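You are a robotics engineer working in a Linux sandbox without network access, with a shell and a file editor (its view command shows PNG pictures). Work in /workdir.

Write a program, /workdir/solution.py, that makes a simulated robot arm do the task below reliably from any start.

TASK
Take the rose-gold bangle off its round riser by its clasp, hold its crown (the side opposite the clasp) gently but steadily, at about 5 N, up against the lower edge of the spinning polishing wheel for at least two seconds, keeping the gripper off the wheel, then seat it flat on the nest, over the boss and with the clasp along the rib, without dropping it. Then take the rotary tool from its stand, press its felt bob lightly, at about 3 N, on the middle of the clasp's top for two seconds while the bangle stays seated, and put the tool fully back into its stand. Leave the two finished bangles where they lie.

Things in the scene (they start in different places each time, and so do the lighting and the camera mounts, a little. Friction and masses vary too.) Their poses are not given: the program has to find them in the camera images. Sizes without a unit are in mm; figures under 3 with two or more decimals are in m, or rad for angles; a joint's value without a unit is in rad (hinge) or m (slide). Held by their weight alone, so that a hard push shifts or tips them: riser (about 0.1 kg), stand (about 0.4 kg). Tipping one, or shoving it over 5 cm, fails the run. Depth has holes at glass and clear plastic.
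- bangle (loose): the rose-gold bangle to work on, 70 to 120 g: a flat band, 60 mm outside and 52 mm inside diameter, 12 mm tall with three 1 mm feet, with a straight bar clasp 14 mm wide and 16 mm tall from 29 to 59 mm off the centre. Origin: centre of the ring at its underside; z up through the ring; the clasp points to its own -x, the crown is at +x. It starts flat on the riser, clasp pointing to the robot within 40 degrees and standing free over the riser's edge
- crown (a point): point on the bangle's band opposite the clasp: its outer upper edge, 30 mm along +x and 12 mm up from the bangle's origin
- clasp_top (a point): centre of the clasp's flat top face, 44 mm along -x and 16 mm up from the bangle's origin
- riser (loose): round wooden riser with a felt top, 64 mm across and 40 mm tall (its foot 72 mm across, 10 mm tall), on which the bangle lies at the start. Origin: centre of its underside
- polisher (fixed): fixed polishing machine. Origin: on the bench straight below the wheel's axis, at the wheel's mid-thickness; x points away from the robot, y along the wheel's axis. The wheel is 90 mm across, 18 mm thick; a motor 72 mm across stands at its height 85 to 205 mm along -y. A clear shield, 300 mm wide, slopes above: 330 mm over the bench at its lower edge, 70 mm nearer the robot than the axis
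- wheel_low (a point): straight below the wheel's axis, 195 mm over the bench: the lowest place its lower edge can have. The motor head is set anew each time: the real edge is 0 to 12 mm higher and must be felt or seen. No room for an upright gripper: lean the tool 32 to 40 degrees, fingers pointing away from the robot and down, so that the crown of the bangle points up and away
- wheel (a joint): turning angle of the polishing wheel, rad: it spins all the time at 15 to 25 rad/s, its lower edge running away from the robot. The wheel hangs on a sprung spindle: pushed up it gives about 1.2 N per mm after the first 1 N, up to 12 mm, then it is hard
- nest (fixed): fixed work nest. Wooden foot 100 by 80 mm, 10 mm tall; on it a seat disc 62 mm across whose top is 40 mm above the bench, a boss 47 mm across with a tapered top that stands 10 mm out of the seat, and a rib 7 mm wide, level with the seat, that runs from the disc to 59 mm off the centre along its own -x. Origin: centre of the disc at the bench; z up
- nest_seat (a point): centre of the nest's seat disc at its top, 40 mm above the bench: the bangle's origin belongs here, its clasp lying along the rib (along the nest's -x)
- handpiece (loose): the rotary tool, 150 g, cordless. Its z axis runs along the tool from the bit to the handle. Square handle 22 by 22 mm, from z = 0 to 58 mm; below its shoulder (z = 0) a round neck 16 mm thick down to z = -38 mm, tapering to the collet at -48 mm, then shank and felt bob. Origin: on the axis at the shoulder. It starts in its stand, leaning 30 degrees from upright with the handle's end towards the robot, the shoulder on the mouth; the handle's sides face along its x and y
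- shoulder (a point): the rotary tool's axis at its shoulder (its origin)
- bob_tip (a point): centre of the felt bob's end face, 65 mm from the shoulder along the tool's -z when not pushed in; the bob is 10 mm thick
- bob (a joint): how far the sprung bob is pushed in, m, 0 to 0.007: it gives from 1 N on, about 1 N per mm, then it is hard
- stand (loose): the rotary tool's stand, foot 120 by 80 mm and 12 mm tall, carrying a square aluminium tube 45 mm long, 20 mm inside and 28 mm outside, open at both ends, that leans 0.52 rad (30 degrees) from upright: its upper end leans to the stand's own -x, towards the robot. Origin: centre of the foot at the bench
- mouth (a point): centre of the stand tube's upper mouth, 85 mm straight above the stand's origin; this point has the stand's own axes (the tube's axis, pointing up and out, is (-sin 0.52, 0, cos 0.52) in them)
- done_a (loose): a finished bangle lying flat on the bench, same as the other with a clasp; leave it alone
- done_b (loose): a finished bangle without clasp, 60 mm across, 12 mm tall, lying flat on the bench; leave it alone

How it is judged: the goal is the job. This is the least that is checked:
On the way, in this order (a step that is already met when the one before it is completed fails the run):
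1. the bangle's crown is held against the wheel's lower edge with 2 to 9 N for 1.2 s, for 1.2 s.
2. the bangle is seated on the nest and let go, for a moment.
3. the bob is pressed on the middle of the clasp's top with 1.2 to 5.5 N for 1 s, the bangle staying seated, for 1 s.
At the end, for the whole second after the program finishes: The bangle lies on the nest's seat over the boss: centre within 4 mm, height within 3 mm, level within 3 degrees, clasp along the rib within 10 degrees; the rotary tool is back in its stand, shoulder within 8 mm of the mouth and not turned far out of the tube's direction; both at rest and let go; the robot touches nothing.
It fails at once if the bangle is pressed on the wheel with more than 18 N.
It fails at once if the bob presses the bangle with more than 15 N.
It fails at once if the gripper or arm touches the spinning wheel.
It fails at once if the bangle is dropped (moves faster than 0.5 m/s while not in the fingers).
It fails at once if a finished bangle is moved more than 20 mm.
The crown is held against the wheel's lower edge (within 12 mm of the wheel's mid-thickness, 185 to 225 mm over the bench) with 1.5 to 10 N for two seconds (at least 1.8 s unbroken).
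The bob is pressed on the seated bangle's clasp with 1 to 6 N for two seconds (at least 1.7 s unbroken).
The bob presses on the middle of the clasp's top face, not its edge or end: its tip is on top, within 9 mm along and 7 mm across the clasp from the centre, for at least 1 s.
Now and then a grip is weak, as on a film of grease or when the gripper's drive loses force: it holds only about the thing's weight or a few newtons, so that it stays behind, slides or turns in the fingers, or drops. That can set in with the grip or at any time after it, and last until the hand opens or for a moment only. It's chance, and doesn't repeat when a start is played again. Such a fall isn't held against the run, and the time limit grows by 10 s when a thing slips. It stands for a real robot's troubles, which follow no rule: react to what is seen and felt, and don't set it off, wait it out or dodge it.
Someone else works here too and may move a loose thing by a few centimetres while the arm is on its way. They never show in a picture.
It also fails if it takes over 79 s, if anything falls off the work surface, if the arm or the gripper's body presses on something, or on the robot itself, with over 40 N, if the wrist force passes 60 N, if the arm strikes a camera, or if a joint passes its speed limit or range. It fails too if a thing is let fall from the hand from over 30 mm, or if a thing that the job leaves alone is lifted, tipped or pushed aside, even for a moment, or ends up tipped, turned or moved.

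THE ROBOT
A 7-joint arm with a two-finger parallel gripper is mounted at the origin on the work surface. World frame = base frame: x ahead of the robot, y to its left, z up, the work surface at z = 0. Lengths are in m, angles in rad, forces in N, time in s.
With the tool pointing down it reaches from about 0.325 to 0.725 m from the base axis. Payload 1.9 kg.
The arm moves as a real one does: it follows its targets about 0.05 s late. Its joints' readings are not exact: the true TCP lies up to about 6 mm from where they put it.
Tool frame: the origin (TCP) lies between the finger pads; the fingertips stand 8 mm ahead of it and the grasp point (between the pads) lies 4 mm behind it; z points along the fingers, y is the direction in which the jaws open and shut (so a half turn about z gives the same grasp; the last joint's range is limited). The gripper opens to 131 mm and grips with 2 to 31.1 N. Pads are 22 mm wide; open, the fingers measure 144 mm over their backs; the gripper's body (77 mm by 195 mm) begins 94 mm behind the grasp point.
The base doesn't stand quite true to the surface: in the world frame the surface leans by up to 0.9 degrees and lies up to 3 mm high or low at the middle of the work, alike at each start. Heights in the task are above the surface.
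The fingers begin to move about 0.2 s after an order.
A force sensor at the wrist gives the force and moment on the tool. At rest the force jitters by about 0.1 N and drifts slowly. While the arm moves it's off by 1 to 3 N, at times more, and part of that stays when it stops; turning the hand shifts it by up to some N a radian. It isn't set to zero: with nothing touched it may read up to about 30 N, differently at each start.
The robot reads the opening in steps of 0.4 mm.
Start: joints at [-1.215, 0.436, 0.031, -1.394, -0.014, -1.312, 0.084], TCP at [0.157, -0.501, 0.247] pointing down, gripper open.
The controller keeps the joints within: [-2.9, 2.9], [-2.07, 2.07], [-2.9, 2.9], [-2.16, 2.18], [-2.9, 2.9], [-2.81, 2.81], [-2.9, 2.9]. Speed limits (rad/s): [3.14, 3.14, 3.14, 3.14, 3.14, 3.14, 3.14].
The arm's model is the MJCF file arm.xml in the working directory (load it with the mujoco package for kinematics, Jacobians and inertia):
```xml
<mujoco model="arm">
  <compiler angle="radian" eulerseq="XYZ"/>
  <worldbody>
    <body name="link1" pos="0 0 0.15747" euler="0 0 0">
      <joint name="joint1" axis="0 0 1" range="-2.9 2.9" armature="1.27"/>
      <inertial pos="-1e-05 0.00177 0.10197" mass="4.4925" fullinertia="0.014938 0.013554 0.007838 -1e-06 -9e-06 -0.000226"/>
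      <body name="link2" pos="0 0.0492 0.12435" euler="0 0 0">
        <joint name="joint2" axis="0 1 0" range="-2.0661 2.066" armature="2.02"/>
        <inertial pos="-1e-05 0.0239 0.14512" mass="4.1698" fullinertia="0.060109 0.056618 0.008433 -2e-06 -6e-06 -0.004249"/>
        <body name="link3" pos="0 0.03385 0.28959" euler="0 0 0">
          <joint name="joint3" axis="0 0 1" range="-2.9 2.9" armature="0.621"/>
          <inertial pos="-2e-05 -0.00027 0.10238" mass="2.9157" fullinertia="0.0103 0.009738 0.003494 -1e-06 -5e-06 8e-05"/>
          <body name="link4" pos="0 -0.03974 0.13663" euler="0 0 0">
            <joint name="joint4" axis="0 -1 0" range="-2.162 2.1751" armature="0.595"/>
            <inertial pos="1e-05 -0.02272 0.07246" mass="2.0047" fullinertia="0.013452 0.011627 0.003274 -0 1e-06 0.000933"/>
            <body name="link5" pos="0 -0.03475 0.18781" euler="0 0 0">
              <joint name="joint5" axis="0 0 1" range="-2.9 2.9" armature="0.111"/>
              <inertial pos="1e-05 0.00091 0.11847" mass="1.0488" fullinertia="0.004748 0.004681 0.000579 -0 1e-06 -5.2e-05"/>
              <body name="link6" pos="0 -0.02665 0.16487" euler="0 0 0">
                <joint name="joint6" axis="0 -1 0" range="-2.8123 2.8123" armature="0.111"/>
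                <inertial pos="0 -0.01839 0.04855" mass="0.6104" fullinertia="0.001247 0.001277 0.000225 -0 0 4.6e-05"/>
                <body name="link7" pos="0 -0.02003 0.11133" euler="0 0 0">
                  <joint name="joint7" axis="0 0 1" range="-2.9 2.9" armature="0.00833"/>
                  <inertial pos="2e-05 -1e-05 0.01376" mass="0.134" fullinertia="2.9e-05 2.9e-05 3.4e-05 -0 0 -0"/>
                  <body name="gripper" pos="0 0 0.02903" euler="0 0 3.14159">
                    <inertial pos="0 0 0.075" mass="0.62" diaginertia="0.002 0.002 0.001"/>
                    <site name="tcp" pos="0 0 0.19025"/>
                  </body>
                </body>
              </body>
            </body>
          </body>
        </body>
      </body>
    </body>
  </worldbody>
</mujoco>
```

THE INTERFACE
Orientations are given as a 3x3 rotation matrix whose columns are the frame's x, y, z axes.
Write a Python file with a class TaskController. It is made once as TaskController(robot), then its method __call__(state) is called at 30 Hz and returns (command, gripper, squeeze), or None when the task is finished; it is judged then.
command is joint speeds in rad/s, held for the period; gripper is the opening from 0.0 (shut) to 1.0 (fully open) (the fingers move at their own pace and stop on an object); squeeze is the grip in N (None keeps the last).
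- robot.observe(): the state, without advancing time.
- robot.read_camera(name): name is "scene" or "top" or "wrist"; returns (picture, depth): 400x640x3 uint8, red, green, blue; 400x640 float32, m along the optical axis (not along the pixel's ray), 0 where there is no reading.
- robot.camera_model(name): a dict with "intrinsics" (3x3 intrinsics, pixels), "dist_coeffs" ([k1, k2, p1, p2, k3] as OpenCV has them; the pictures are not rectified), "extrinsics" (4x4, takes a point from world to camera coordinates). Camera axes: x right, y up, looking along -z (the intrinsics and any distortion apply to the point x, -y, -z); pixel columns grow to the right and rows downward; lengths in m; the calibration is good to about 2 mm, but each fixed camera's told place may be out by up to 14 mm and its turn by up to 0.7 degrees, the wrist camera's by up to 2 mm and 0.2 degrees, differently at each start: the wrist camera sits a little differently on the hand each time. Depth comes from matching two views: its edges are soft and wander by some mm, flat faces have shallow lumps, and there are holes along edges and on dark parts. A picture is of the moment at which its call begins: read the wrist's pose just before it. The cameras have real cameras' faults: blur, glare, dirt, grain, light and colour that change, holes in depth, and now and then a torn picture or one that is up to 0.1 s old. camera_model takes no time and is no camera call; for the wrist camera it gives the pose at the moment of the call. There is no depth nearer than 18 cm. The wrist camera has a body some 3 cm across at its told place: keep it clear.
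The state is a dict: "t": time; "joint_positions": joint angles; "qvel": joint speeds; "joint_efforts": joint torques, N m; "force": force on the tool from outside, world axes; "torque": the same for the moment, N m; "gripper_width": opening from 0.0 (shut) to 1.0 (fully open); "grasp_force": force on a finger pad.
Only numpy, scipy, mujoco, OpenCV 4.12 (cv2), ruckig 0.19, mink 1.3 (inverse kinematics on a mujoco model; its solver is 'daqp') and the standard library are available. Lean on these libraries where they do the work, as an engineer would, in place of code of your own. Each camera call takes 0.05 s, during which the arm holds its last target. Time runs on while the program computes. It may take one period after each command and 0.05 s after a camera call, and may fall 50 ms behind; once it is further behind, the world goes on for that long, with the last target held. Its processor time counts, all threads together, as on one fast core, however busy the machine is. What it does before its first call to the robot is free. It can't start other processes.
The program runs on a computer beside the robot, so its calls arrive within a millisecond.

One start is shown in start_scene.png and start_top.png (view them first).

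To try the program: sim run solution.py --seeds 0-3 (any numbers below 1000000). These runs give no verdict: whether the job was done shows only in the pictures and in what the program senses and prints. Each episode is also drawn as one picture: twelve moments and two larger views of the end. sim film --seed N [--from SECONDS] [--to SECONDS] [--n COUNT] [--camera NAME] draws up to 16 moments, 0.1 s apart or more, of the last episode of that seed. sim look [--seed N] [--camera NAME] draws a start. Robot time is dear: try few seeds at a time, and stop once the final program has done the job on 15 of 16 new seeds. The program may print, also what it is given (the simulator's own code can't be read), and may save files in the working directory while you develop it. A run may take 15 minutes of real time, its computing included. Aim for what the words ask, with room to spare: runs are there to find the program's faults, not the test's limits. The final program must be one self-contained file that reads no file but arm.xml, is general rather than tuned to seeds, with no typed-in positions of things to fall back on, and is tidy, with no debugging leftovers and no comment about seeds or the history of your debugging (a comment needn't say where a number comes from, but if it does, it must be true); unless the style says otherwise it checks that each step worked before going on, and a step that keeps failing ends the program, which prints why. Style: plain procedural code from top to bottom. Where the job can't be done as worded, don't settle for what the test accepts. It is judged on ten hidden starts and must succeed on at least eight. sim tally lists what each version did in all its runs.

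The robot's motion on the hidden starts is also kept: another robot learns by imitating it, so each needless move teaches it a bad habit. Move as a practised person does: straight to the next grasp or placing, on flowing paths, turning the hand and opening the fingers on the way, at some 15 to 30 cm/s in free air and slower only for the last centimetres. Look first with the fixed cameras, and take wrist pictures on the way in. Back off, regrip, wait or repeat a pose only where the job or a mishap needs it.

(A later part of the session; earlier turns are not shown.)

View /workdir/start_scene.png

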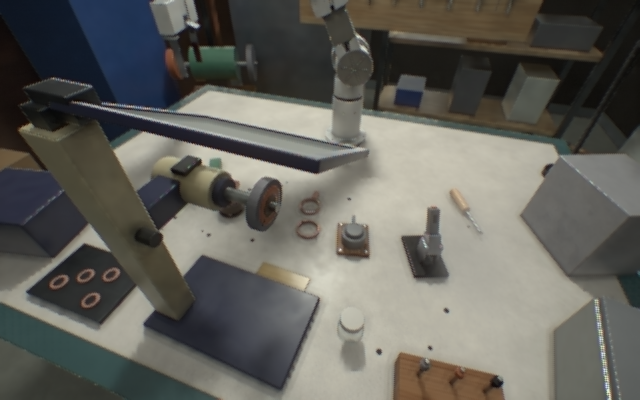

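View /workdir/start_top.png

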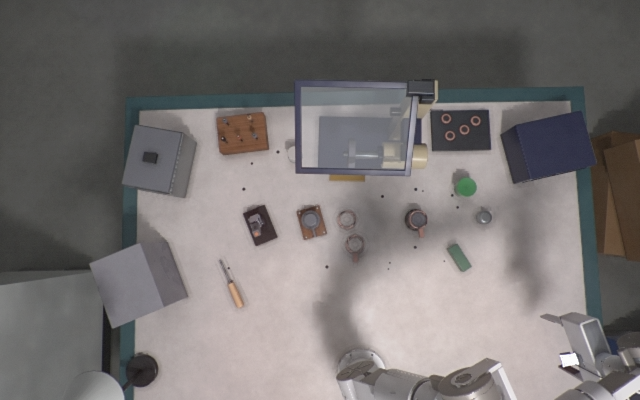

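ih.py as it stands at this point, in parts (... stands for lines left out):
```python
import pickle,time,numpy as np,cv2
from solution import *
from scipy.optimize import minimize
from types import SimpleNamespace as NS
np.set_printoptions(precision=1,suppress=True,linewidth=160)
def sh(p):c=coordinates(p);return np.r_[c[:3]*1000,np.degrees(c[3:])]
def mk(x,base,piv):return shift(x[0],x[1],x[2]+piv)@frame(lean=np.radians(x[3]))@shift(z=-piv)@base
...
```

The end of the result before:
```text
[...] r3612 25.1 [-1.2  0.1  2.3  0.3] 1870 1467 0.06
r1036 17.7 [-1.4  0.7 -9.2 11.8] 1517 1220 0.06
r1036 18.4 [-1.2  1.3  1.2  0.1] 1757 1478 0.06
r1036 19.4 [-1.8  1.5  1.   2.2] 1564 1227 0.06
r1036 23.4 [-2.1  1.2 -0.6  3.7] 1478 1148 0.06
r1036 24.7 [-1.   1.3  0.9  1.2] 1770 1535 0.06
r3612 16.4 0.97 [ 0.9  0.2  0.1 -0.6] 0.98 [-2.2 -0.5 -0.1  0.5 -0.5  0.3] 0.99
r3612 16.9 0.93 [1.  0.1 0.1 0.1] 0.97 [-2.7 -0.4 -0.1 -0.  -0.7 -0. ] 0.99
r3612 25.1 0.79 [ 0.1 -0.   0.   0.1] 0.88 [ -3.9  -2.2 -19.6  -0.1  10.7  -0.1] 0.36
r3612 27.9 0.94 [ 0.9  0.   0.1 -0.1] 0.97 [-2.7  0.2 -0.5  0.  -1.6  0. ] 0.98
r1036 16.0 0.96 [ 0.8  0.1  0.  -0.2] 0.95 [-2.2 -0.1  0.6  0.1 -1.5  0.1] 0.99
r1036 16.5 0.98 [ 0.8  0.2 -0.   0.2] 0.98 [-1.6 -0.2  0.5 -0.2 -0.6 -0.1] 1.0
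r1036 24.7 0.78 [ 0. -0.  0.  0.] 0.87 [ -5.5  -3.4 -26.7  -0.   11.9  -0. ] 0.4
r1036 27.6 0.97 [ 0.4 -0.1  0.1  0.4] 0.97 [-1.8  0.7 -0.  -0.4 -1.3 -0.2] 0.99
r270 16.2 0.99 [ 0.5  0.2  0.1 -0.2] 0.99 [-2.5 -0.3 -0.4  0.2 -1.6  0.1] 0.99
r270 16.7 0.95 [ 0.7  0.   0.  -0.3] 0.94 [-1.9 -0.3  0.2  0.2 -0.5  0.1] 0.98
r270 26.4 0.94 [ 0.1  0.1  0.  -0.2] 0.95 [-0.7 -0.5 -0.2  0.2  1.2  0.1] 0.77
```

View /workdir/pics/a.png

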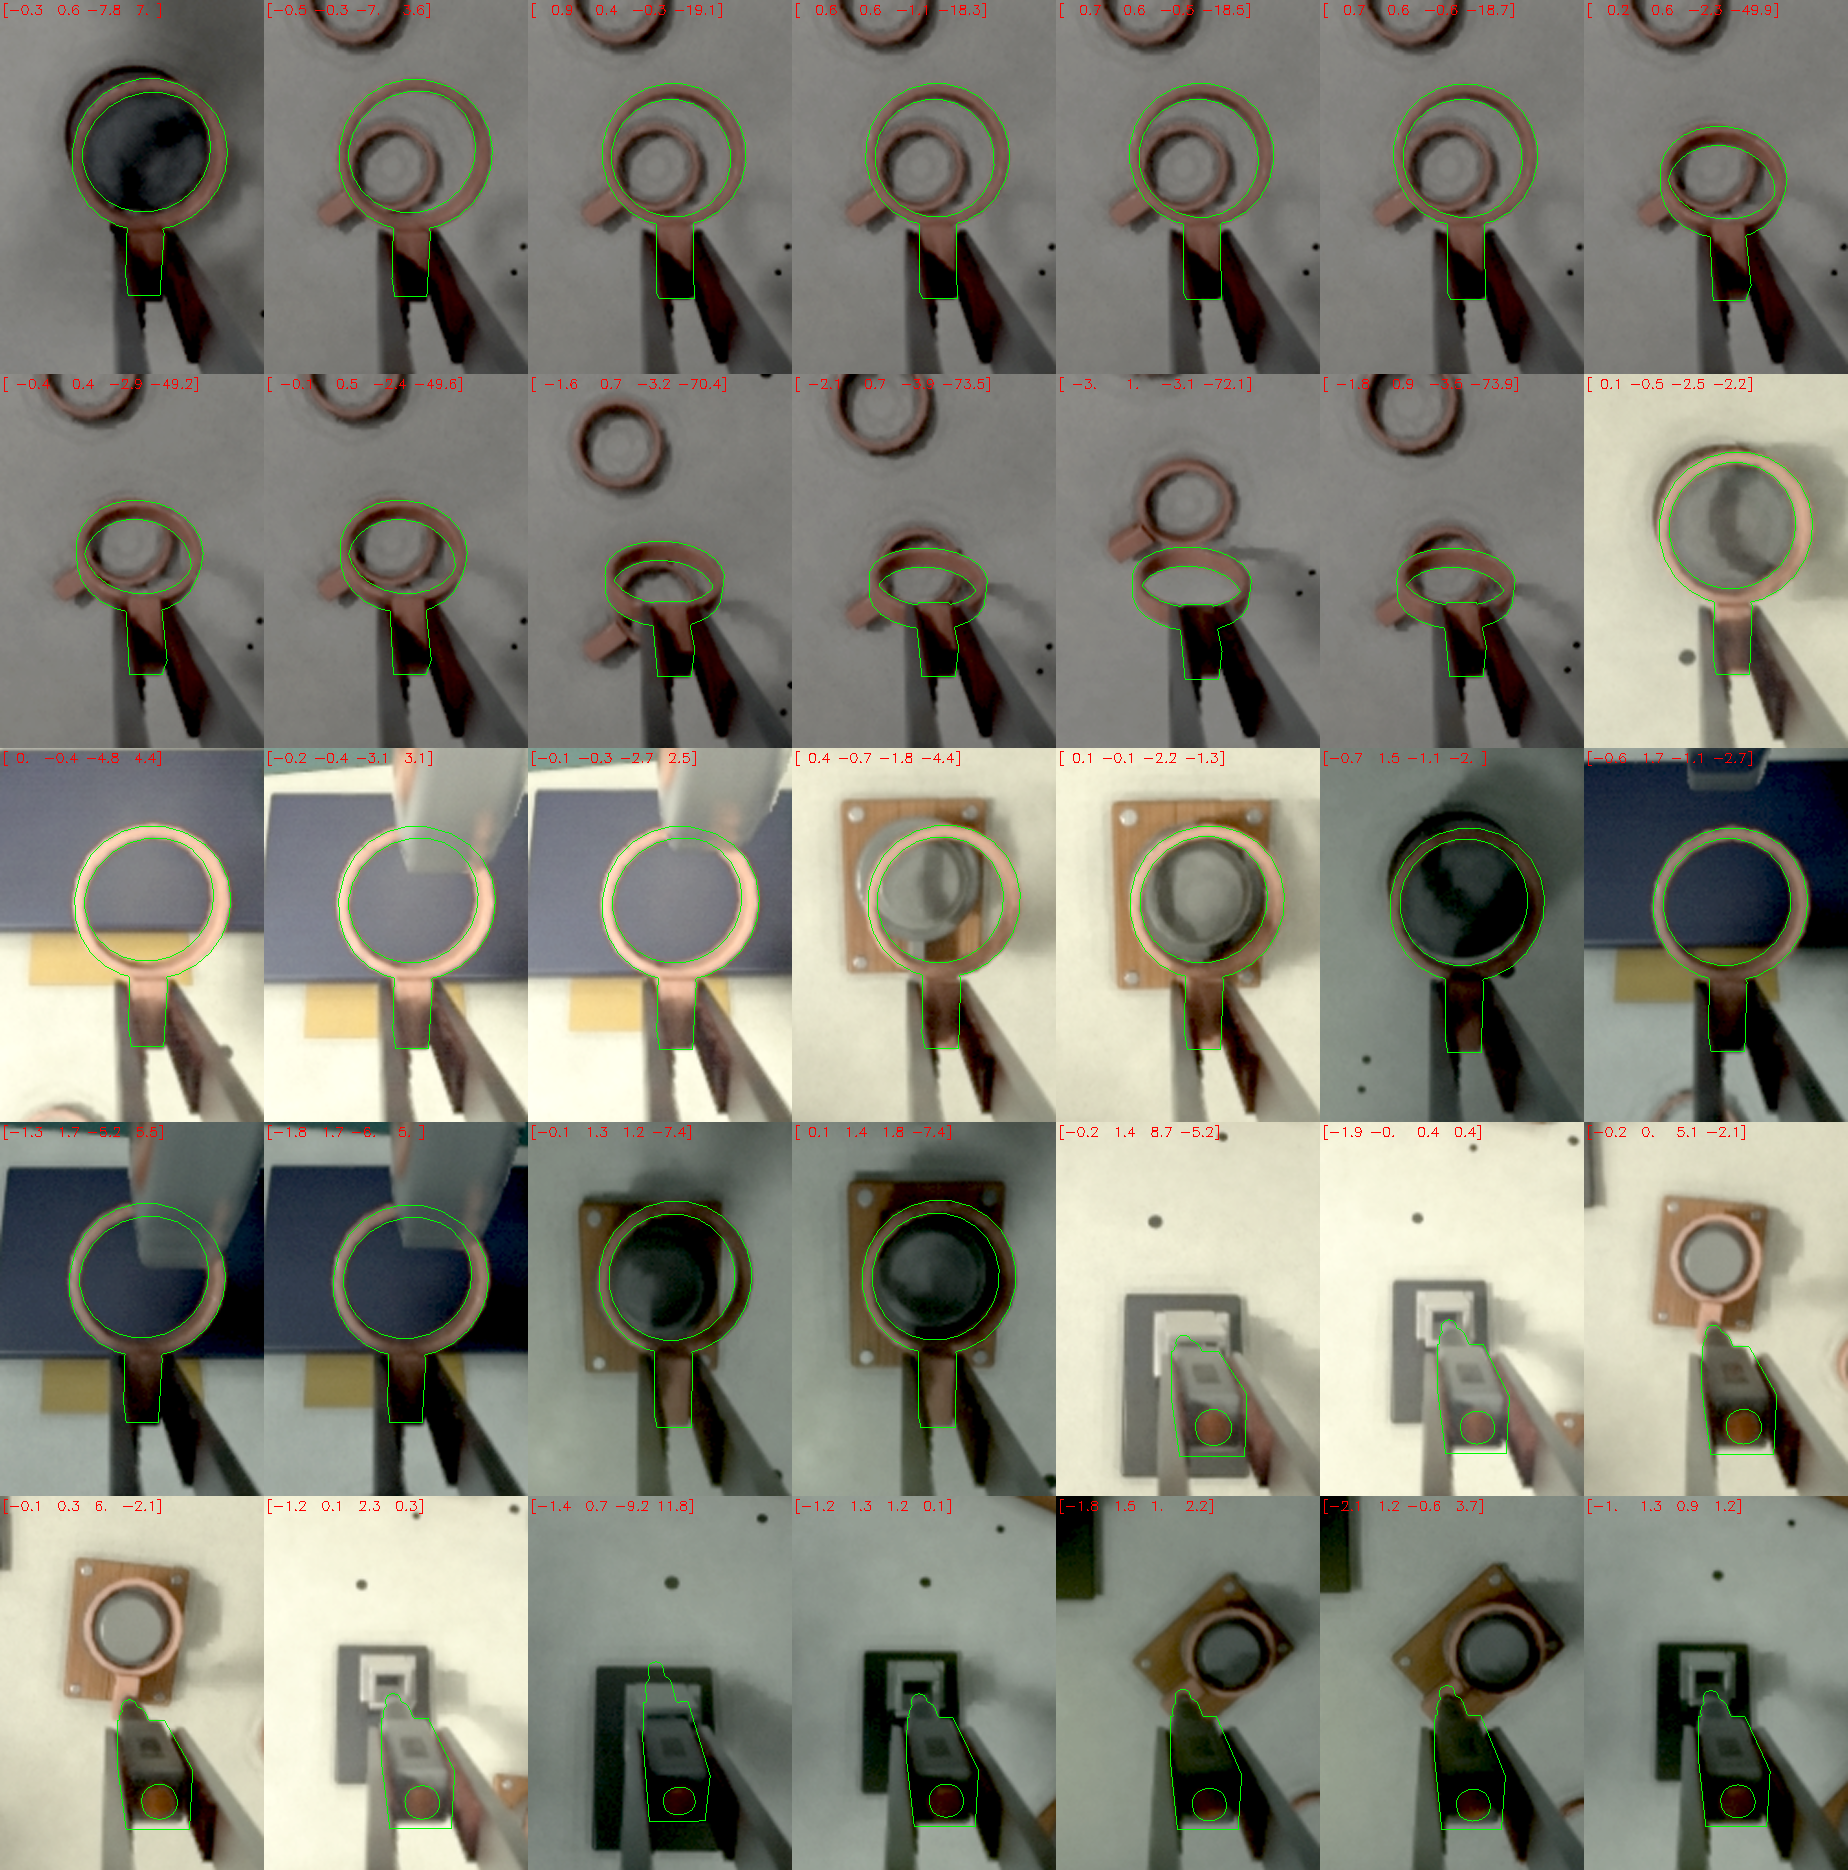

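```bash
cd /workdir; cp solution.py v1.py; python - <<'E'
s=open('solution.py').read()
s=s.replace("from scipy.spatial.transform","from scipy.optimize import minimize\nfrom scipy.spatial import cKDTree\nfrom scipy.spatial.transform")
s=s.replace('''class JobFailed(Exception):
    """A step could not be done; the message says why."""
''','''class Mishap(Exception):
    """A step went wrong in a way that another try may put right."""


class JobFailed(Exception):
    """The job cannot go on; the message says why."""
''')
s=s.replace('''    view.bench = find_bench(view)
''','''    if name == "wrist":
        view.pose[:3, 3] -= job.camera_skew * hand[:3, 1]
    view.bench = find_bench(view)
''')
a=s.index('def rose_rings(');b=s.index('def locate(')
s=s[:a]+'''def rose_rings(view, level, centre, radius, count):
    """Poses of the best matches of a rose ring whose top is at the given height, clasp to -x."""
    cell = 1.5 * MM
    steps = np.arange(-radius - 0.065, radius + 0.065, cell)
    x, y = np.meshgrid(centre[0] + steps, centre[1] + steps)
    pixels = project(view, apply(view.bench, np.dstack([x, y, np.full_like(x, level)]))).astype(np.float32)
    plan = cv2.remap(np.clip(redness(view.picture), 0, 0.4), pixels, None, cv2.INTER_LINEAR)
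    band = abs(np.hypot(*np.meshgrid(*[np.arange(-27, 28) * cell] * 2)) - 28 * MM)
    ring = np.exp(-(band / (2.5 * MM)) ** 2) - np.exp(-(band / (7.5 * MM)) ** 2) / 3
    scores = cv2.filter2D(plan, -1, ring)
    scores[np.hypot(x - centre[0], y - centre[1]) > radius] = -np.inf
    yaws = np.radians(np.arange(-180, 180, 4))
    along, across = np.meshgrid(np.arange(-56, -35, 2) * MM, np.array([-11, -4, 0, 4, 11]) * MM)
    clasp = (along + 1j * across) * np.exp(1j * yaws)[:, None, None] / cell
    rings = []
    for _ in range(count):
        row, column = np.unravel_index(scores.argmax(), scores.shape)
        scores[np.hypot(x - x[row, column], y - y[row, column]) < 0.03] = -np.inf
        samples = plan[np.rint(row + clasp.imag).astype(int), np.rint(column + clasp.real).astype(int)]
        yaw = yaws[np.argmax(samples.mean(axis=2) @ [-1, 1, 1, 1, -1])]
        rings.append(view.bench @ frame((x[row, column], y[row, column], level - 12 * MM), yaw))
    return rings


def height_at(view, pose):
    """The median height over the bench of what is seen round a point."""
    u, v = project(view, pose[:3, 3]).astype(int)
    points = apply(inv(view.bench), points_in(view, np.s_[v - 5:v + 6, u - 5:u + 6]))
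    return np.median(points[:, 2]) if len(points) else 0.0


'''+s[b:]
a=s.index('# ---------------------------------------------------------------- moving')
s=s[:a]+'''def fit_grip(score, held, starts=((0, 0, 0, 0),)):
    """The change (x, y, z in mm, turn in degrees) of a pose in the hand that the picture favours."""
    def cost(change, step=1):
        return 2.5 * (change[0] ** 2 + change[2] ** 2) ** 0.75 - score(slipped(held, change), step)
    start = min(starts, key=lambda change: cost(change, 2))
    simplex = start + np.vstack([np.zeros(4), np.diag([2, 1.5, -3, -5])])
    return minimize(cost, start, method="Nelder-Mead",
                    options={"initial_simplex": simplex, "maxfev": 45 if len(starts) == 1 else 120}).x


def slipped(held, change):
    """A pose in the hand after sliding between the pads and turning about their middle."""
    return shift(change[0], change[1], change[2] + 5) @ frame(lean=np.radians(change[3])) @ shift(z=-5) @ held


# ---------------------------------------------------------------- moving

def hand_pose(job, state):
    job.measured.update(state["joint_positions"])
    return job.measured.get_transform_frame_to_world("tcp", "site").as_matrix() @ FLIP


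def goal_pose(job):
    return frame(job.goal[:3], *job.goal[3:])


def wrapped(angle):
    return (angle + np.pi) % (2 * np.pi) - np.pi


def bearing(pose):
    return np.arctan2(pose[1, 3], pose[0, 3])


def move(job, hand, speed):
    """Start a straight leg from the present goal. Legs under way add up, which rounds the corners."""
    goal = coordinates(hand)
    goal[3] = bearing(hand) + wrapped(goal[3] - bearing(hand))
    change = goal - job.goal
    length = max(np.linalg.norm(change[:3]), 0.25 * abs(change[3:]).max(), 1e-6)
    request = ruckig.InputParameter(1)
    request.target_position = [length]
    request.max_velocity, request.max_acceleration, request.max_jerk = [speed], [0.7], [4.0]
    profile = ruckig.Trajectory(1)
    ruckig.Ruckig(1).calculate(request, profile)
    times = np.arange(PERIOD, profile.duration, PERIOD)
    job.legs.append([change * (1 - profile.at_time(t)[0][0] / length) for t in times])
    job.goal = goal


def tick(job):
    """Advance the legs by one period, command the joint speeds for it, and watch for mishaps."""
    job.legs = [leg for leg in job.legs if leg]
    target = job.goal - sum(leg.pop(0) for leg in job.legs)
    job.stride, job.target = target - job.target, target
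    before = job.commanded.q
    job.reach.set_target(mink.SE3.from_matrix(frame(target[:3], *target[3:]) @ FLIP))
    job.posture.set_target(before * [1, 1, 0, 1, 0, 1, 1])
    for _ in range(2):
        speeds = mink.solve_ik(job.commanded, [job.reach, job.posture], PERIOD / 2, "daqp", limits=job.limits)
        job.commanded.integrate_inplace(speeds, PERIOD / 2)
    yield (job.commanded.q - before) / PERIOD, job.opening / FULL_OPENING, job.squeeze

    push = job.state["force"] - job.usual_force
    job.usual_force = job.usual_force + push * PERIOD / 3
    if job.watchful and np.linalg.norm(push) > BUMP:
        job.goal, job.legs = coordinates(hand_pose(job, job.state)), []
        job.goal[3] = target[3]
        job.goal[:3] += 2 * MM * push / np.linalg.norm(push)
        job.stride = np.zeros(6)
        raise Mishap("the hand bumped into something")
    if job.held is not None and finger_gap(job) < job.held_width - 3 * MM:
        job.held = None
        raise Mishap("it slipped out of the fingers")


def finger_gap(job):
    return job.state["gripper_width"] * FULL_OPENING


def follow(job, until=0.0):
    """Follow the legs until only `until` seconds of them are left."""
    while max(map(len, job.legs), default=0) * PERIOD > until:
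        yield from tick(job)


def go(job, hand, speed, until=0.0):
    move(job, hand, speed)
    yield from follow(job, until)


def wait(job, seconds):
    for _ in range(round(seconds / PERIOD)):
        yield from tick(job)


def brake(job):
    """Give up the legs under way and come to rest."""
    if any(job.legs):
        count = int(np.clip(np.linalg.norm(job.stride[:3]) / MM, 2, 8))
        job.goal = job.target + job.stride * count / 2
        job.legs = [[job.stride * (count - k) ** 2 / (2 * count) for k in range(1, count)]]
    job.watchful = False
    try:
        yield from follow(job)
        yield from wait(job, 0.15)
    finally:
        job.watchful = True


def at_height(pose, z):
    return shift(z=(z - pose[2, 3]) / MM) @ pose


def cross(job, hand, floor, until=0.0):
    """Travel to a pose, rising to the height `floor` on the way out and keeping it till there."""
    if job.goal[2] < floor - 5 * MM:
        yield from go(job, at_height(goal_pose(job), floor), FAST, 0.45)
    if hand[2, 3] < floor - 5 * MM:
        yield from go(job, at_height(hand, floor), FAST, 0.4)
    yield from go(job, hand, FAST, until)


def press(job, direction, force, travel, give):
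    """Feel along a direction for a sprung contact and hold the force on it for the polishing time.

    The contact must come within `travel`, and the force within `give` beyond the first touch.
    """
    yield from wait(job, 0.1)
    readings = []
    for _ in range(6):
        yield from tick(job)
        readings.append(job.state["force"])
    zero = np.mean(readings, axis=0)
    advance = speed = felt = steady = 0.0
    deadline = job.state["t"] + 8
    while steady < POLISH_TIME:
        felt += 0.5 * ((zero - job.state["force"]) @ direction - felt)
        speed += 0.5 * (np.clip(3 * MM * (force - felt), -0.03, 0.015) - speed)
        advance += speed * PERIOD
        if felt > 0.45 * force:
            travel = min(travel, advance + give)
        if advance > travel or job.state["t"] > deadline:
            raise Mishap(f"the contact force would not stay at {force:.0f} N")
        job.goal[:3] += direction * speed * PERIOD
        steady = steady + PERIOD if abs(felt - force) < (0.45 if steady else 0.2) * force else 0.0
        yield from tick(job)


def touch_down(job, direction, travel):
    """Creep along a direction until something stops the hand, or for at most `travel`."""
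    step = 0.012 * PERIOD
    zero = job.state["force"]
    for _ in range(round(travel / step)):
        if (zero - job.state["force"]) @ direction > 3.0:
            break
        job.goal[:3] += direction * step
        yield from tick(job)


def grasp(job, pose, width):
    """Shut the fingers on a thing of known pose and width."""
    job.opening, job.squeeze = 0.0, SQUEEZE
    yield from wait(job, 0.25)
    gaps = []
    while len(gaps) < 4 or (np.ptp(gaps[-4:]) > 0.5 * MM and len(gaps) < 40):
        yield from tick(job)
        gaps.append(finger_gap(job))
    if abs(gaps[-1] - width) > 2.5 * MM:
        raise Mishap("the fingers did not close on it squarely")
    job.held, job.held_width = inv(hand_pose(job, job.state)) @ pose, width
    job.held[1, 3] = 0.0


def draw_out(job, hand, until):
    """Take the thing just grasped off its support, unless the grip is felt to give way first."""
    move(job, hand, NEARBY)
    while max(map(len, job.legs)) * PERIOD > until:
        yield from tick(job)
        if job.state["grasp_force"] < 0.6 * SQUEEZE:
            raise Mishap("the grip lost its force")


def let_go(job, opening):
    job.held, job.opening = None, opening
    yield from wait(job, 0.3)
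    for _ in range(30):
        if finger_gap(job) > opening - 12 * MM:
            return
        yield from tick(job)
    raise JobFailed("the fingers do not open")


def carry(job, pose):
    """The hand pose that puts the held thing at a pose."""
    return pose @ inv(job.held)


def check_grip(job, view, shape):
    """Update the held thing's pose in the hand if the picture shows that it has slipped."""
    score = grip_scorer(view, shape, BANGLE if shape is BANGLE else CAP, job.held_width)
    change = fit_grip(score, job.held)
    note("grip", slipped(np.eye(4), change), score(slipped(job.held, change)))
    if abs(change[3]) < 7 and np.hypot(change[0], change[2]) < 6 and score(slipped(job.held, change)) > 600:
        if shape is BANGLE and not job.camera_skew:
            # The pads centre the bangle, so what offset remains is the camera's.
            job.camera_skew = change[1] * MM
        return False
    turns, slides = (range(-90, 21, 10), (0, -6, -12)) if shape is BANGLE else (range(-32, 33, 8), range(-32, 25, 8))
    change = fit_grip(score, job.held, [(x, 0, z, turn) for x in (-4, 0, 4) for z in slides for turn in turns])
    note("SLIPPED", slipped(np.eye(4), change), score(slipped(job.held, change)))
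    job.held = slipped(job.held, change * [1, 0, 1, 1])
    return True


# ---------------------------------------------------------------- the first look

def survey(job):
    """Find everything roughly with the fixed cameras, in coordinates levelled on the bench."""
    scene, top = take_view(job, "scene"), take_view(job, "top")
    found = []
    for name, shape, fine, turns in (("nest", NEST, NEST, range(-60, 61, 15)),
                                     ("stand", LOADED_STAND, LOADED_STAND, range(-60, 91, 15)),
                                     ("polisher", POLISHER, POLISHER_BASE, range(-24, 25, 6))):
        pose, fit = refine(scene, fine, search(scene, shape, WORK_CENTRE, 0.45, np.radians(turns)))
        note(name, pose, fit)
        if fit < GOOD_FIT:
            raise Mishap(f"the {name} was not found")
        found.append(inv(scene.bench) @ pose)
    job.nest, job.stand, job.polisher = found
    rings = rose_rings(top, 52 * MM, WORK_CENTRE, 0.45, 6)
    raised = [ring for ring in rings if 0.025 < height_at(top, ring) < 0.06 and distance(ring, job.nest) > 0.08]
    if not raised:
        raise Mishap("the bangle was not found on its riser")
    job.bangle, job.on_riser = inv(top.bench) @ raised[0], True
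    job.first_scene, job.first_top = scene, top
    note("bangle", job.bangle, 0)
    yield from tick(job)


def look_again(job):
    yield from wait(job, 0.1)


def sight(job, name, find):
    """Take wrist pictures until `find` gives a well-fitting pose. Returns it and the picture."""
    for _ in range(3):
        view = take_view(job, "wrist")
        pose, fit = find(view)
        note(name, pose, fit)
        if fit > GOOD_FIT:
            return pose, view
        yield from follow(job)
        yield from wait(job, 0.1)
    raise Mishap(f"the {name} was not seen where it should be")


def close_in(job, name, find, pose, grip, clearance):
    """From the end of the way in, follow a loose thing with the wrist camera down to its grip."""
    pose, view = yield from sight(job, name, lambda view: find(view, pose))
    for _ in range(4):
        yield from go(job, pose @ grip @ shift(z=clearance), NEARBY, 0.2)
        aimed = pose
        pose, view = yield from sight(job, name, lambda view: find(view, aimed))
        offset = coordinates(inv(aimed @ grip) @ pose @ grip)
        if np.hypot(*offset[:2]) < 5 * MM and abs(offset[2]) < 3 * MM:
            return pose, view
    raise Mishap(f"the {name} does not stay in one place")


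# ---------------------------------------------------------------- the bangle

def find_bangle(job, view, guess):
    """The pose and fit of the bangle lying near the guess, on the riser or off it."""
    if job.on_riser:
        riser, _ = locate(view, LOADED_RISER, guess)
        pose, fit = refine(view, BANGLE, riser @ ON_SEAT, support=(RISER, riser))
        if fit > 0.93:
            return pose, fit
    level = (inv(view.bench) @ guess)[2, 3] + 12 * MM
    return refine(view, BANGLE, rose_rings(view, level, guess[:2, 3], 0.04, 1)[0])


def pick_bangle(job):
    grip = CLASP_GRIP if job.on_riser else LOW_CLASP_GRIP
    job.opening = 42 * MM
    yield from go(job, job.bangle @ grip @ shift(z=70), FAST, 0.25)
    job.bangle, _ = yield from close_in(job, "bangle", lambda view, guess: find_bangle(job, view, guess),
                                        job.bangle, grip, 30)
    yield from go(job, job.bangle @ grip, CAREFUL, 0.2)
    yield from grasp(job, job.bangle, 14 * MM)
    job.taken_from = goal_pose(job)
    yield from draw_out(job, shift(z=28 if job.on_riser else 68) @ job.taken_from, 0.2)
    if check_grip(job, take_view(job, "wrist"), BANGLE):
        raise Mishap("the bangle turned in the fingers")
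    job.taken_from, job.on_riser = None, False


def droop(job):
    return -coordinates(job.held)[4]


def polish_crown(job):
    def crown_at(x, z):
        return job.polisher @ frame((x * MM, 0, z * MM), lean=WHEEL_LEAN) @ inv(job.held @ CROWN)

    yield from go(job, crown_at(-25, 177), FAST, 0.2)
    job.polisher, view = yield from sight(job, "polisher", lambda view: locate(view, POLISHER_BASE, job.polisher, 0.03, [0]))
    if check_grip(job, view, BANGLE):
        raise Mishap("the bangle turned in the fingers")
    yield from go(job, crown_at(0, 191), CAREFUL)
    try:
        yield from press(job, job.polisher[:3, 2], 5.0, 26 * MM, 8 * MM)
        note("pressed", inv(job.polisher) @ hand_pose(job, job.state) @ job.held @ CROWN, 1)
        job.polished = True
    finally:
        job.at_wheel = True


def leave_wheel(job):
    if job.at_wheel:
        job.at_wheel = False
        yield from go(job, frame(job.polisher[:3, :3] @ [-10 * MM, 0, -22 * MM]) @ goal_pose(job), NEARBY, 0.3)


def seat_bangle(job):
    def find_nest(view):
        return locate(view, NEST, job.nest, 0.03, [0])

    yield from go(job, carry(job, job.nest @ ON_SEAT @ shift(z=48)), FAST, 0.2)
    job.nest, view = yield from sight(job, "nest", find_nest)
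    if check_grip(job, view, BANGLE) and droop(job) > np.radians(20):
        raise Mishap("the bangle turned in the fingers")
    yield from go(job, carry(job, job.nest @ ON_SEAT @ shift(z=20)), NEARBY, 0.15)
    job.nest, view = yield from sight(job, "nest", lambda view: refine(view, NEST, job.nest))
    yield from go(job, carry(job, job.nest @ ON_SEAT @ shift(z=2.5)), 0.04)
    yield from touch_down(job, -job.nest[:3, 2], 6 * MM)
    yield from let_go(job, 48 * MM)
    job.bangle = job.nest @ ON_SEAT
    yield from go(job, shift(z=55) @ goal_pose(job), FAST, 0.3)
    yield from confirm_seated(job)


def find_seated(job, view):
    nest, _ = refine(view, NEST, job.nest, support=(BANGLE, job.bangle))
    pose, fit = refine(view, BANGLE, nest @ inv(job.nest) @ job.bangle, range(6), (NEST, nest))
    job.nest, job.bangle = nest, pose
    return inv(nest @ ON_SEAT) @ pose, fit


def is_seated(offset):
    x, y, z, yaw, lean, roll = coordinates(offset)
    return np.hypot(x, y) < 3.5 * MM and abs(z) < 2.5 * MM and abs(yaw) < 0.14 and np.hypot(lean, roll) < 0.06


def confirm_seated(job):
    offset, _ = yield from sight(job, "seated bangle", lambda view: find_seated(job, view))
    if not is_seated(offset):
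        raise Mishap("the bangle does not lie flat on the seat")


def work_on_bangle(job):
    yield from pick_bangle(job)
    if not job.polished:
        yield from polish_crown(job)
        yield from leave_wheel(job)
    yield from seat_bangle(job)


def free_spot(job):
    """A clear place on the bench, near the hand and well within reach, facing away from the robot."""
    top, scene = (apply(inv(view.bench), points_in(view, np.s_[::2, ::2])) for view in (job.first_top, job.first_scene))
    points = np.vstack([top[top[:, 2] > 15 * MM], scene[scene[:, 2] > 6 * MM]])
    reach, angle = (grid.ravel() for grid in np.meshgrid(np.arange(0.43, 0.58, 0.01), np.arange(-0.8, 0.8, 0.02)))
    spots = np.c_[reach * np.cos(angle), reach * np.sin(angle)]
    room = np.minimum(cKDTree(points[:, :2]).query(spots, k=4)[0][:, -1],
                      cKDTree(points[points[:, 2] > 0.085, :2]).query(spots, k=4)[0][:, -1] - 0.06)
    best = np.argmax(np.minimum(room, 0.07) - 0.05 * np.linalg.norm(spots - job.goal[:2], axis=1))
    note("spot", frame((*spots[best], 0), angle[best]), room[best])
    return frame((*spots[best], 0), angle[best])


def lay_down(job):
    """Lay a drooping bangle on a clear spot: crown down first, then let it pivot flat in a light grip."""
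    spot = free_spot(job)
    yield from cross(job, spot @ shift(x=-10, z=125), 0.125)
    yield from wait(job, 0.15)
    view = take_view(job, "wrist")
    check_grip(job, view, BANGLE)
    toe = view.bench @ spot @ shift(x=40)
    pads = apply(inv(job.held), [0, 0, 5 * MM]) - [30 * MM, 0, 0]
    tilt = max(droop(job), 0.0)

    def hand_for(angle, above):
        x, _, z = apply(frame(lean=-angle), pads) / MM
        return toe @ shift(x=x, z=max(z - 5 + above, 10))

    yield from go(job, hand_for(tilt, 6), NEARBY, 0.1)
    yield from go(job, hand_for(tilt, 0), 0.03)
    job.squeeze = 5.0
    for angle in np.linspace(tilt, 0, 2 + int(tilt / 0.3))[1:]:
        yield from go(job, hand_for(angle, -2.5), CAREFUL, 0.2)
    yield from follow(job)
    job.bangle = toe @ shift(x=-30)


def recover_bangle(job):
    """Put the bangle down if it is still held, and see where it lies."""
    yield from brake(job)
    yield from leave_wheel(job)
    if job.held is not None and job.taken_from is not None:
        job.squeeze = 5.0
        yield from go(job, shift(z=1) @ job.taken_from, CAREFUL)
    elif job.held is not None:
        yield from lay_down(job)
    job.taken_from = None
    yield from let_go(job, 42 * MM)
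    yield from go(job, at_height(goal_pose(job), max(job.goal[2], job.bangle[2, 3] + 0.075)), NEARBY)


# ---------------------------------------------------------------- the rotary tool

def find_loaded_stand(job, view, guess):
    """The pose and fit of the tool in its stand; notes where the stand is."""
    stand, _ = locate(view, LOADED_STAND, guess @ inv(MOUTH))
    stand, fit = refine(view, STAND, stand, support=(TOOL, stand @ MOUTH @ shift(x=-2)), blurs=(1.2, 1.2))
    tool, tool_fit = refine(view, TOOL, stand @ MOUTH @ shift(x=-2), (0, 1, 2), (STAND, stand), (2, 1.2, 1.2, 1.2))
    if fit > GOOD_FIT:
        job.stand = stand
    return tool, min(fit, tool_fit)


def pick_tool(job):
    job.opening = 48 * MM
    over = job.stand @ MOUTH @ shift(z=105)
    yield from cross(job, over, over[2, 3], 0.25)
    tool, _ = yield from close_in(job, "tool", lambda view, guess: find_loaded_stand(job, view, guess),
                                  job.stand @ MOUTH, HANDLE_GRIP, 52)
    yield from go(job, tool @ HANDLE_GRIP, 0.12, 0.2)
    yield from grasp(job, tool, 22 * MM)
    job.taken_from = goal_pose(job)
    yield from draw_out(job, carry(job, job.stand @ MOUTH @ shift(z=42)), 0.2)
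    if check_grip(job, take_view(job, "wrist"), TOOL):
        raise Mishap("the tool slid in the fingers")
    job.taken_from = None
    yield from go(job, carry(job, job.stand @ MOUTH @ shift(z=85)), NEARBY, 0.25)


def buff_clasp(job):
    yaw = job.goal[3]

    def bob_at(z):
        return carry(job, frame((job.bangle @ CLASP_TOP)[:3, 3], yaw) @ shift(z=z) @ inv(BOB_TIP))

    yield from go(job, bob_at(30), FAST, 0.15)
    offset, view = yield from sight(job, "seated bangle", lambda view: find_seated(job, view))
    if check_grip(job, view, TOOL):
        raise Mishap("the tool slid in the fingers")
    yield from go(job, bob_at(4), CAREFUL)
    yield from press(job, -job.bangle[:3, 2], 3.0, 12 * MM, 6 * MM)
    note("pressed", inv(job.bangle @ CLASP_TOP) @ hand_pose(job, job.state) @ job.held @ BOB_TIP, 1)
    job.buffed = True


def return_tool(job):
    def find_stand(view):
        return locate(view, STAND, job.stand)

    def shoulder_at(z):
        return carry(job, job.stand @ MOUTH @ shift(z=z))

    yield from cross(job, shoulder_at(92), shoulder_at(92)[2, 3], 0.2)
    for _ in range(4):
        aimed = shoulder_at(70)
        job.stand, view = yield from sight(job, "stand", find_stand)
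        check_grip(job, view, TOOL)
        if distance(aimed, shoulder_at(70)) < 4 * MM:
            break
        yield from go(job, shoulder_at(85), NEARBY)
    yield from go(job, shoulder_at(3), CAREFUL)
    yield from touch_down(job, -(job.stand @ MOUTH)[:3, 2], 8 * MM)
    yield from let_go(job, 48 * MM)
    yield from go(job, goal_pose(job) @ shift(z=60), NEARBY)


def work_with_tool(job):
    if not job.buffed:
        yield from pick_tool(job)
        yield from buff_clasp(job)
        yield from return_tool(job)
    tool, _ = yield from sight(job, "tool", lambda view: find_loaded_stand(job, view, job.stand @ MOUTH))
    note("end", inv(job.stand @ MOUTH) @ tool, 1)
    if distance(tool, job.stand @ MOUTH) > 5 * MM:
        raise Mishap("the tool is not fully in its stand")


def recover_tool(job):
    yield from brake(job)
    if job.held is not None and job.taken_from is None:
        yield from return_tool(job)
        return
    if job.held is not None:
        yield from go(job, job.taken_from, CAREFUL)
    job.taken_from = None
    yield from let_go(job, 48 * MM)


# ---------------------------------------------------------------- the job

def keep_trying(job, name, step, recover):
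    """Do a step; after a mishap put things in order and do it again, a few times at most."""
    for attempt in range(TRIES):
        try:
            if attempt:
                yield from recover(job)
            yield from step(job)
            return
        except Mishap as mishap:
            reason = mishap
            print(f"{job.state['t']:.1f} s, {name}: {reason}")
    yield from brake(job)
    raise JobFailed(f"{name} failed {TRIES} times, last because {reason}")


def do_job(job):
    yield from keep_trying(job, "the first look", survey, look_again)
    yield from keep_trying(job, "work on the bangle", work_on_bangle, recover_bangle)
    yield from keep_trying(job, "work with the tool", work_with_tool, recover_tool)


def note(name, pose, value):
    pass


class TaskController:
    def __init__(self, robot):
        model = mujoco.MjModel.from_xml_path("arm.xml")
        speeds = {model.joint(k).name: 2.4 for k in range(model.njnt)}
        job = SimpleNamespace(
            robot=robot, state=robot.observe(), rays={}, camera_skew=0.0,
            measured=mink.Configuration(model), commanded=mink.Configuration(model),
            reach=mink.FrameTask("tcp", "site", 1.0, 0.3), posture=mink.PostureTask(model, 0.003, gain=0.02),
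            limits=[mink.ConfigurationLimit(model, min_distance_from_limits=0.02), mink.VelocityLimit(model, speeds)],
            legs=[], stride=np.zeros(6), opening=FULL_OPENING, squeeze=SQUEEZE, watchful=True,
            held=None, taken_from=None, at_wheel=False, polished=False, buffed=False)
        job.commanded.update(job.state["joint_positions"])
        job.goal = coordinates(hand_pose(job, job.state))
        job.target, job.usual_force = job.goal.copy(), job.state["force"]
        self.job, self.steps = job, do_job(job)

    def __call__(self, state):
        self.job.state = state
        try:
            return next(self.steps, None)
        except (JobFailed, Mishap) as reason:
            print("Stopped:", reason)
            return None
'''
s=s.replace("CELL = 3",'''BUMP = 16.0                                 # unexpected force that stops the hand, N
POLISH_TIME = 2.25
TRIES = 5
GOOD_FIT = 0.75                             # share of a shape's pixels that must agree
WORK_CENTRE = (0.5, 0.0)                    # middle of the arm's working area
CELL = 3''')
s=s.replace("MOUTH = frame","LOW_CLASP_GRIP = shift(-45, 0, 10)           # fingertips clear of what it lies on\nMOUTH = frame")
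open('solution.py','w').write(s)
E
cat solution.py hook.py > dev.py; sim run dev.py --seeds 2-5 | cut -c1-150
```

```text
seed 2: ran (28.97 s, 0.65 s of it while the program computed)
  peaks (forces smoothed over 0.04 s; joint_speed as a share of its limit): {'wrist_N': 7.15, 'joint_speed': 0.39}
  printed:
     0.00 nest      [ 485.7  168.3  -10.4 |  15.4  -0.4   0.3] 1.0
     0.00 stand     [ 508.8  341.3  -11.0 |  27.0  -0.4   0.4] 0.9898
     0.00 polisher  [ 654.6   -8.5  -12.9 |  -5.3  -0.5   0.1] 0.9514
     0.00 bangle    [ 492.0 -209.0   40.0 |  -8.0  -0.0   0.0] 0.0
     2.60 bangle    [ 481.8 -209.7   40.3 |  -9.6  -0.5  -0.4] 0.9963
     3.12 bangle    [ 481.9 -209.7   40.0 |  -9.6  -0.5  -0.4] 0.9792
     4.53 grip      [  -0.4    0.1   -1.0 |   0.0  -3.4   0.0] 803.2797
     5.82 polisher  [ 657.3  -12.6   -3.8 |  -5.4  -0.6  -0.7] 0.9218
     5.82 grip      [   0.9    0.4   -3.7 |   0.0   7.0   0.0] 1662.6807
    10.53 pressed   [  -0.2   -0.8  208.1 |   0.1  38.0  -0.2] 1.0
    11.97 nest      [ 486.9  164.4   -2.7 |  16.8  -0.8  -0.2] 1.0
    11.97 grip      [  -0.3    0.0   -2.4 |   0.0  -0.2   0.0] 1505.4839
    12.53 nest      [ 486.8  164.6   -2.8 |  16.6  -0.8  -0.2] 0.9976
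    14.35 seated bangle [   0.3    0.9   -0.1 |  -2.1  -0.1   3.0] 0.9663
    15.77 tool      [ 508.8  335.2   79.4 |  25.8  29.0  -0.3] 0.9787
    16.25 tool      [ 509.2  335.3   79.0 |  24.8  28.9  -0.4] 0.9579
    17.80 grip      [   0.4   -0.6    3.0 |   0.0  -0.3   0.0] 1902.0623
    19.32 seated bangle [   1.2   -0.2   -0.7 |   0.7  -1.3   2.9] 0.9548
    19.32 grip      [  -0.2   -0.0    2.2 |   0.0  -0.8   0.0] 1881.3662
    23.43 pressed   [  -0.2   -1.1   -2.1 |   7.5   1.8  -3.1] 1.0
    24.60 stand     [ 508.5  334.6   -4.9 |  25.9  -0.9  -0.3] 0.8933
    24.60 grip      [   0.5   -0.2    3.7 |   0.0  -0.5   0.0] 1970.9883
    27.62 tool      [ 509.3  334.9   79.2 |  25.4  28.9  -0.4] 0.9673
    27.62 end       [  -2.1   -0.3    0.3 |   0.0  -0.0  -0.0] 1.0
    data/r270.pkl
seed 3: ran (32.65 s, 0.78 s of it while the program computed)
  peaks (forces smoothed over 0.04 s; joint_speed as a share of its limit): {'wrist_N': 6.95, 'joint_speed': 0.39}
  printed:
     0.00 nest      [ 486.4  178.9   -8.1 |  -5.6  -0.3  -0.7] 1.0
     0.00 stand     [ 512.4  353.0  -10.0 |  16.8  -0.5  -0.5] 0.9847
     0.00 polisher  [ 654.7  -19.5   -6.6 |   1.8  -0.3  -0.6] 0.9457
     0.00 bangle    [ 457.5 -203.0   40.0 |   8.0  -0.0   0.0] 0.0
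     2.51 bangle    [ 461.0 -186.4   42.0 |   6.0  -0.6  -0.1] 0.9994
     3.02 bangle    [ 460.7 -186.8   41.8 |   5.6  -0.7  -0.1] 0.9947
     4.44 grip      [   0.3    0.7   -5.7 |   0.0   7.1   0.0] 1396.7894
     4.44 SLIPPED   [  -0.3    0.4   -0.1 |   0.0  -7.1   0.0] 1312.4142
    4.4 s, work on the bangle: the bangle turned in the fingers
     6.63 bangle    [ 460.8 -186.4   41.4 |   6.3  -0.6  -0.1] 0.997
     7.15 bangle    [ 460.7 -186.7   41.6 |   5.3  -0.7  -0.1] 0.9995
     8.57 grip      [  -0.8    0.2   -1.8 |   0.0  -2.9   0.0] 1369.3125
     9.82 polisher  [ 650.6  -17.1   -1.5 |   1.6  -0.7  -0.5] 0.9393
     9.82 grip      [   0.1    0.5   -2.9 |   0.0   5.4   0.0] 1644.3017
    14.10 pressed   [   0.1   -0.6  202.1 |   0.1  38.0  -0.1] 1.0
    15.63 nest      [ 483.6  180.5   -1.6 |  -7.0  -0.7  -0.3] 1.0
    15.63 grip      [  -0.7    0.5   -3.4 |   0.0   3.3   0.0] 1296.1151
    16.15 nest      [ 483.4  180.8   -1.8 |  -7.1  -0.7  -0.3] 1.0
    17.90 seated bangle [   0.3    0.2   -0.4 |  -0.5  -0.4   3.3] 0.9891
    19.25 tool      [ 506.9  355.1   80.4 |  18.2  28.9  -0.3] 0.9717
    19.70 tool      [ 507.1  354.4   80.7 |  18.3  28.9  -0.4] 0.9499
    21.25 grip      [   1.9   -0.3    3.2 |   0.0  -1.5   0.0] 1858.1671
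    22.73 seated bangle [   1.2   -0.7   -2.8 |   0.3  -7.4  -4.4] 0.781
    22.73 grip      [   1.5   -0.2    4.1 |   0.0  -0.4   0.0] 1952.7827
    27.12 pressed   [   0.1   -1.4   -4.5 |  25.4   9.4   0.7] 1.0
    28.25 stand     [ 507.4  354.5   -3.5 |  17.2  -0.9  -0.3] 0.8875
    28.25 grip      [   1.8   -0.6    2.8 |   0.0  -1.0   0.0] 1949.3253
    31.30 tool      [ 508.8  355.5   80.2 |  17.3  28.9  -0.4] 0.9602
    31.30 end       [  -1.9    0.1   -0.4 |  -0.0  -0.0   0.0] 1.0
    data/r3278.pkl
seed 4: ran (32.82 s, 0.78 s of it while the program computed)
  peaks (forces smoothed over 0.04 s; joint_speed as a share of its limit): {'wrist_N': 6.89, 'joint_speed': 0.43}
  printed:
     0.00 nest      [ 493.3  188.9    7.6 |  16.4  -1.0  -0.2] 1.0
     0.00 stand     [ 521.3  320.5    6.0 |  34.0  -1.0   0.1] 0.99
     0.00 polisher  [ 683.0    2.3    6.4 |  -5.4  -0.8  -0.5] 0.9521
     0.00 bangle    [ 448.5 -155.0   40.0 |  16.0  -0.0   0.0] 0.0
     2.46 bangle    [ 457.7 -159.2   38.3 |   9.5  -0.7  -0.1] 0.9977
     2.98 bangle    [ 457.8 -159.1   38.3 |  10.1  -0.7  -0.1] 0.9936
     4.39 grip      [  -0.6    0.2    0.5 |   0.0  -7.0   0.0] 1542.7622
     4.39 SLIPPED   [  -0.6    0.2    1.5 |   0.0  -8.6   0.0] 1547.0106
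    4.4 s, work on the bangle: the bangle turned in the fingers
     6.60 bangle    [ 457.8 -159.3   38.6 |   9.4  -0.7  -0.1] 1.0
     7.12 bangle    [ 457.6 -159.4   38.3 |   9.8  -0.7  -0.1] 0.9963
     8.53 grip      [  -0.9    0.3    0.4 |   0.0  -6.0   0.0] 1510.0584
     9.88 polisher  [ 686.9    4.3   -5.1 |  -5.2  -0.7  -0.7] 0.9147
     9.88 grip      [   0.3    0.5   -0.4 |   0.0  -0.6   0.0] 1342.4078
    14.75 pressed   [   0.2   -0.6  208.5 |   0.1  38.0  -0.2] 1.0
    16.25 nest      [ 495.2  193.4   -4.8 |  16.3  -0.9  -0.1] 0.9996
    16.25 grip      [  -0.9   -0.2    0.7 |   0.0  -5.1   0.0] 1475.3973
    16.82 nest      [ 495.3  193.5   -4.9 |  17.3  -0.9  -0.1] 1.0
    18.60 seated bangle [   0.0    0.4   -0.3 |  -0.7  -0.2   2.3] 0.9923
    19.92 tool      [ 522.4  324.2   78.7 |  34.7  28.9  -0.1] 0.9915
    20.40 tool      [ 523.3  324.0   78.3 |  34.2  28.9  -0.2] 0.9741
    21.95 grip      [   0.9    0.7    2.5 |   0.0  -0.9   0.0] 1857.6868
    23.37 seated bangle [   0.8   -0.7   -0.2 |   1.4   0.4  -0.5] 0.9933
    23.37 grip      [   0.8    0.4    3.7 |   0.0  -0.8   0.0] 1839.4688
    27.42 pressed   [   0.2   -1.3   -1.7 |  16.1   0.6   0.2] 1.0
    28.48 stand     [ 523.1  323.5   -5.8 |  35.8  -0.9  -0.1] 0.8952
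    28.48 grip      [   0.7    0.3    1.9 |   0.0  -0.9   0.0] 1865.7935
    31.47 tool      [ 523.4  323.8   78.6 |  34.8  28.8  -0.2] 0.9622
    31.47 end       [  -2.4   -0.2    0.7 |   0.0  -0.0   0.0] 1.0
    data/r8163.pkl
seed 5: ran (40.8 s, 2.47 s of it while the program computed)
  peaks (forces smoothed over 0.04 s; joint_speed as a share of its limit): {'wrist_N': 1.82, 'joint_speed': 0.4}
  printed:
     0.00 nest      [ 514.1  181.5    3.2 |  -3.6  -0.7  -0.8] 1.0
     0.00 stand     [ 509.6  345.1    0.0 |  31.1  -1.0  -0.2] 0.9835
     0.00 polisher  [ 687.1   22.2    2.8 |  -2.4  -0.7  -0.8] 0.9461
     0.00 bangle    [ 454.5 -194.0   40.0 | -16.0  -0.0   0.0] 0.0
     2.48 bangle    [ 460.6 -193.3   39.6 | -18.0  -0.5  -0.4] 0.9859
     3.00 bangle    [ 461.2 -193.2   39.2 | -17.6  -0.5  -0.4] 0.9883
     4.42 grip      [   0.5   -0.2   -2.3 |   0.0   1.2   0.0] 1052.2679
     5.83 polisher  [ 681.8   27.9   -3.9 |  -2.6  -0.6  -0.5] 0.9421
     5.83 grip      [   1.9    0.8   -4.8 |   0.0  10.1   0.0] 1354.4849
     5.83 SLIPPED   [   2.2    1.0   -6.0 |   0.0  11.4   0.0] 1370.8856
    5.8 s, work on the bangle: the bangle turned in the fingers
     6.33 spot      [ 419.6   93.8    0.0 |  12.6  -0.0   0.0] 0.0686
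     7.76 grip      [  -1.0    0.2    3.7 |   0.0  -9.6   0.0] 816.794
     7.76 SLIPPED   [  -0.9    0.2    3.5 |   0.0  -9.4   0.0] 818.6888
    10.57 bangle    [ 429.8   95.6   -2.5 |  13.2  -0.8  -0.2] 1.0
    11.08 bangle    [ 429.9   95.4   -2.6 |  12.6  -0.8  -0.2] 0.9995
    12.73 grip      [  -0.3    0.3   -0.7 |   0.0  -1.3   0.0] 792.6257
    13.95 polisher  [ 681.6   27.8   -3.9 |  -2.5  -0.7  -0.6] 0.9197
    13.95 grip      [   0.6    0.9   -4.5 |   0.0  11.0   0.0] 1275.3498
    13.95 SLIPPED   [   0.9    0.8   -5.5 |   0.0  11.9   0.0] 1286.8413
    13.9 s, work on the bangle: the bangle turned in the fingers
    14.42 spot      [ 419.6   93.8    0.0 |  12.6  -0.0   0.0] 0.0686
    15.82 grip      [  -0.4   -0.1    2.7 |   0.0 -11.5   0.0] 844.6983
    15.82 SLIPPED   [  -0.5    0.0    3.0 |   0.0 -11.4   0.0] 851.7115
    18.90 bangle    [ 430.0   95.9   -2.6 |  13.2  -0.8  -0.2] 1.0
    19.42 bangle    [ 429.8   95.6   -2.6 |  12.7  -0.8  -0.2] 1.0
    21.07 grip      [  -0.2    0.2   -0.8 |   0.0  -0.5   0.0] 784.2793
    22.28 polisher  [ 681.4   27.5   -3.9 |  -2.4  -0.6  -0.5] 0.9047
    22.28 grip      [   0.8    1.1   -4.3 |   0.0  10.9   0.0] 1238.8679
    22.28 SLIPPED   [   0.8    1.1   -4.2 |   0.0  10.6   0.0] 1244.7026
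    22.3 s, work on the bangle: the bangle turned in the fingers
    22.77 spot      [ 419.6   93.8    0.0 |  12.6  -0.0   0.0] 0.0686
    24.18 grip      [  -0.5   -0.0    2.3 |   0.0 -10.7   0.0] 841.6283
    24.18 SLIPPED   [  -0.6    0.0    2.1 |   0.0 -11.1   0.0] 851.3815
    27.28 bangle    [ 430.1   95.6   -2.6 |  13.1  -0.8  -0.2] 0.9989
    27.80 bangle    [ 430.1   95.6   -2.7 |  12.6  -0.8  -0.2] 0.9995
    29.45 grip      [  -0.3   -0.1   -1.2 |   0.0  -0.6   0.0] 804.2284
    30.67 polisher  [ 681.8   27.9   -4.0 |  -2.6  -0.6  -0.5] 0.924
    30.67 grip      [   0.9    1.1   -4.0 |   0.0  13.0   0.0] 1216.3144
    30.67 SLIPPED   [   0.6    0.9   -5.1 |   0.0  13.7   0.0] 1247.3843
    30.7 s, work on the bangle: the bangle turned in the fingers
    31.12 spot      [ 419.6   93.8    0.0 |  12.6  -0.0   0.0] 0.0686
    32.52 grip      [   0.2    0.1    4.3 |   0.0 -13.6   0.0] 855.565
    32.52 SLIPPED   [   0.0    0.2    3.3 |   0.0 -12.4   0.0] 864.243
    35.62 bangle    [ 429.9   95.8   -2.6 |  13.7  -0.8  -0.2] 1.0
    36.13 bangle    [ 430.0   95.6   -2.8 |  12.8  -0.8  -0.2] 1.0
    37.78 grip      [  -0.5    0.0   -1.1 |   0.0  -0.9   0.0] 808.0594
    39.00 polisher  [ 681.8   27.8   -3.9 |  -2.5  -0.7  -0.6] 0.9183
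    39.00 grip      [   0.8    1.3   -3.0 |   0.0  12.3   0.0] 1284.396
    39.00 SLIPPED   [   0.6    1.1   -4.2 |   0.0  12.9   0.0] 1320.789
    39.0 s, work on the bangle: the bangle turned in the fingers
    Stopped: work on the bangle failed 5 times, last because the bangle turned in the fingers
    data/r1592.pkl
seed 2 drawn, picture: /workdir/pics/film_19_2.png
seed 3 drawn, picture: /workdir/pics/film_19_3.png
seed 4 drawn, picture: /workdir/pics/film_19_4.png
seed 5 drawn, picture: /workdir/pics/film_19_5.png
4 run
```

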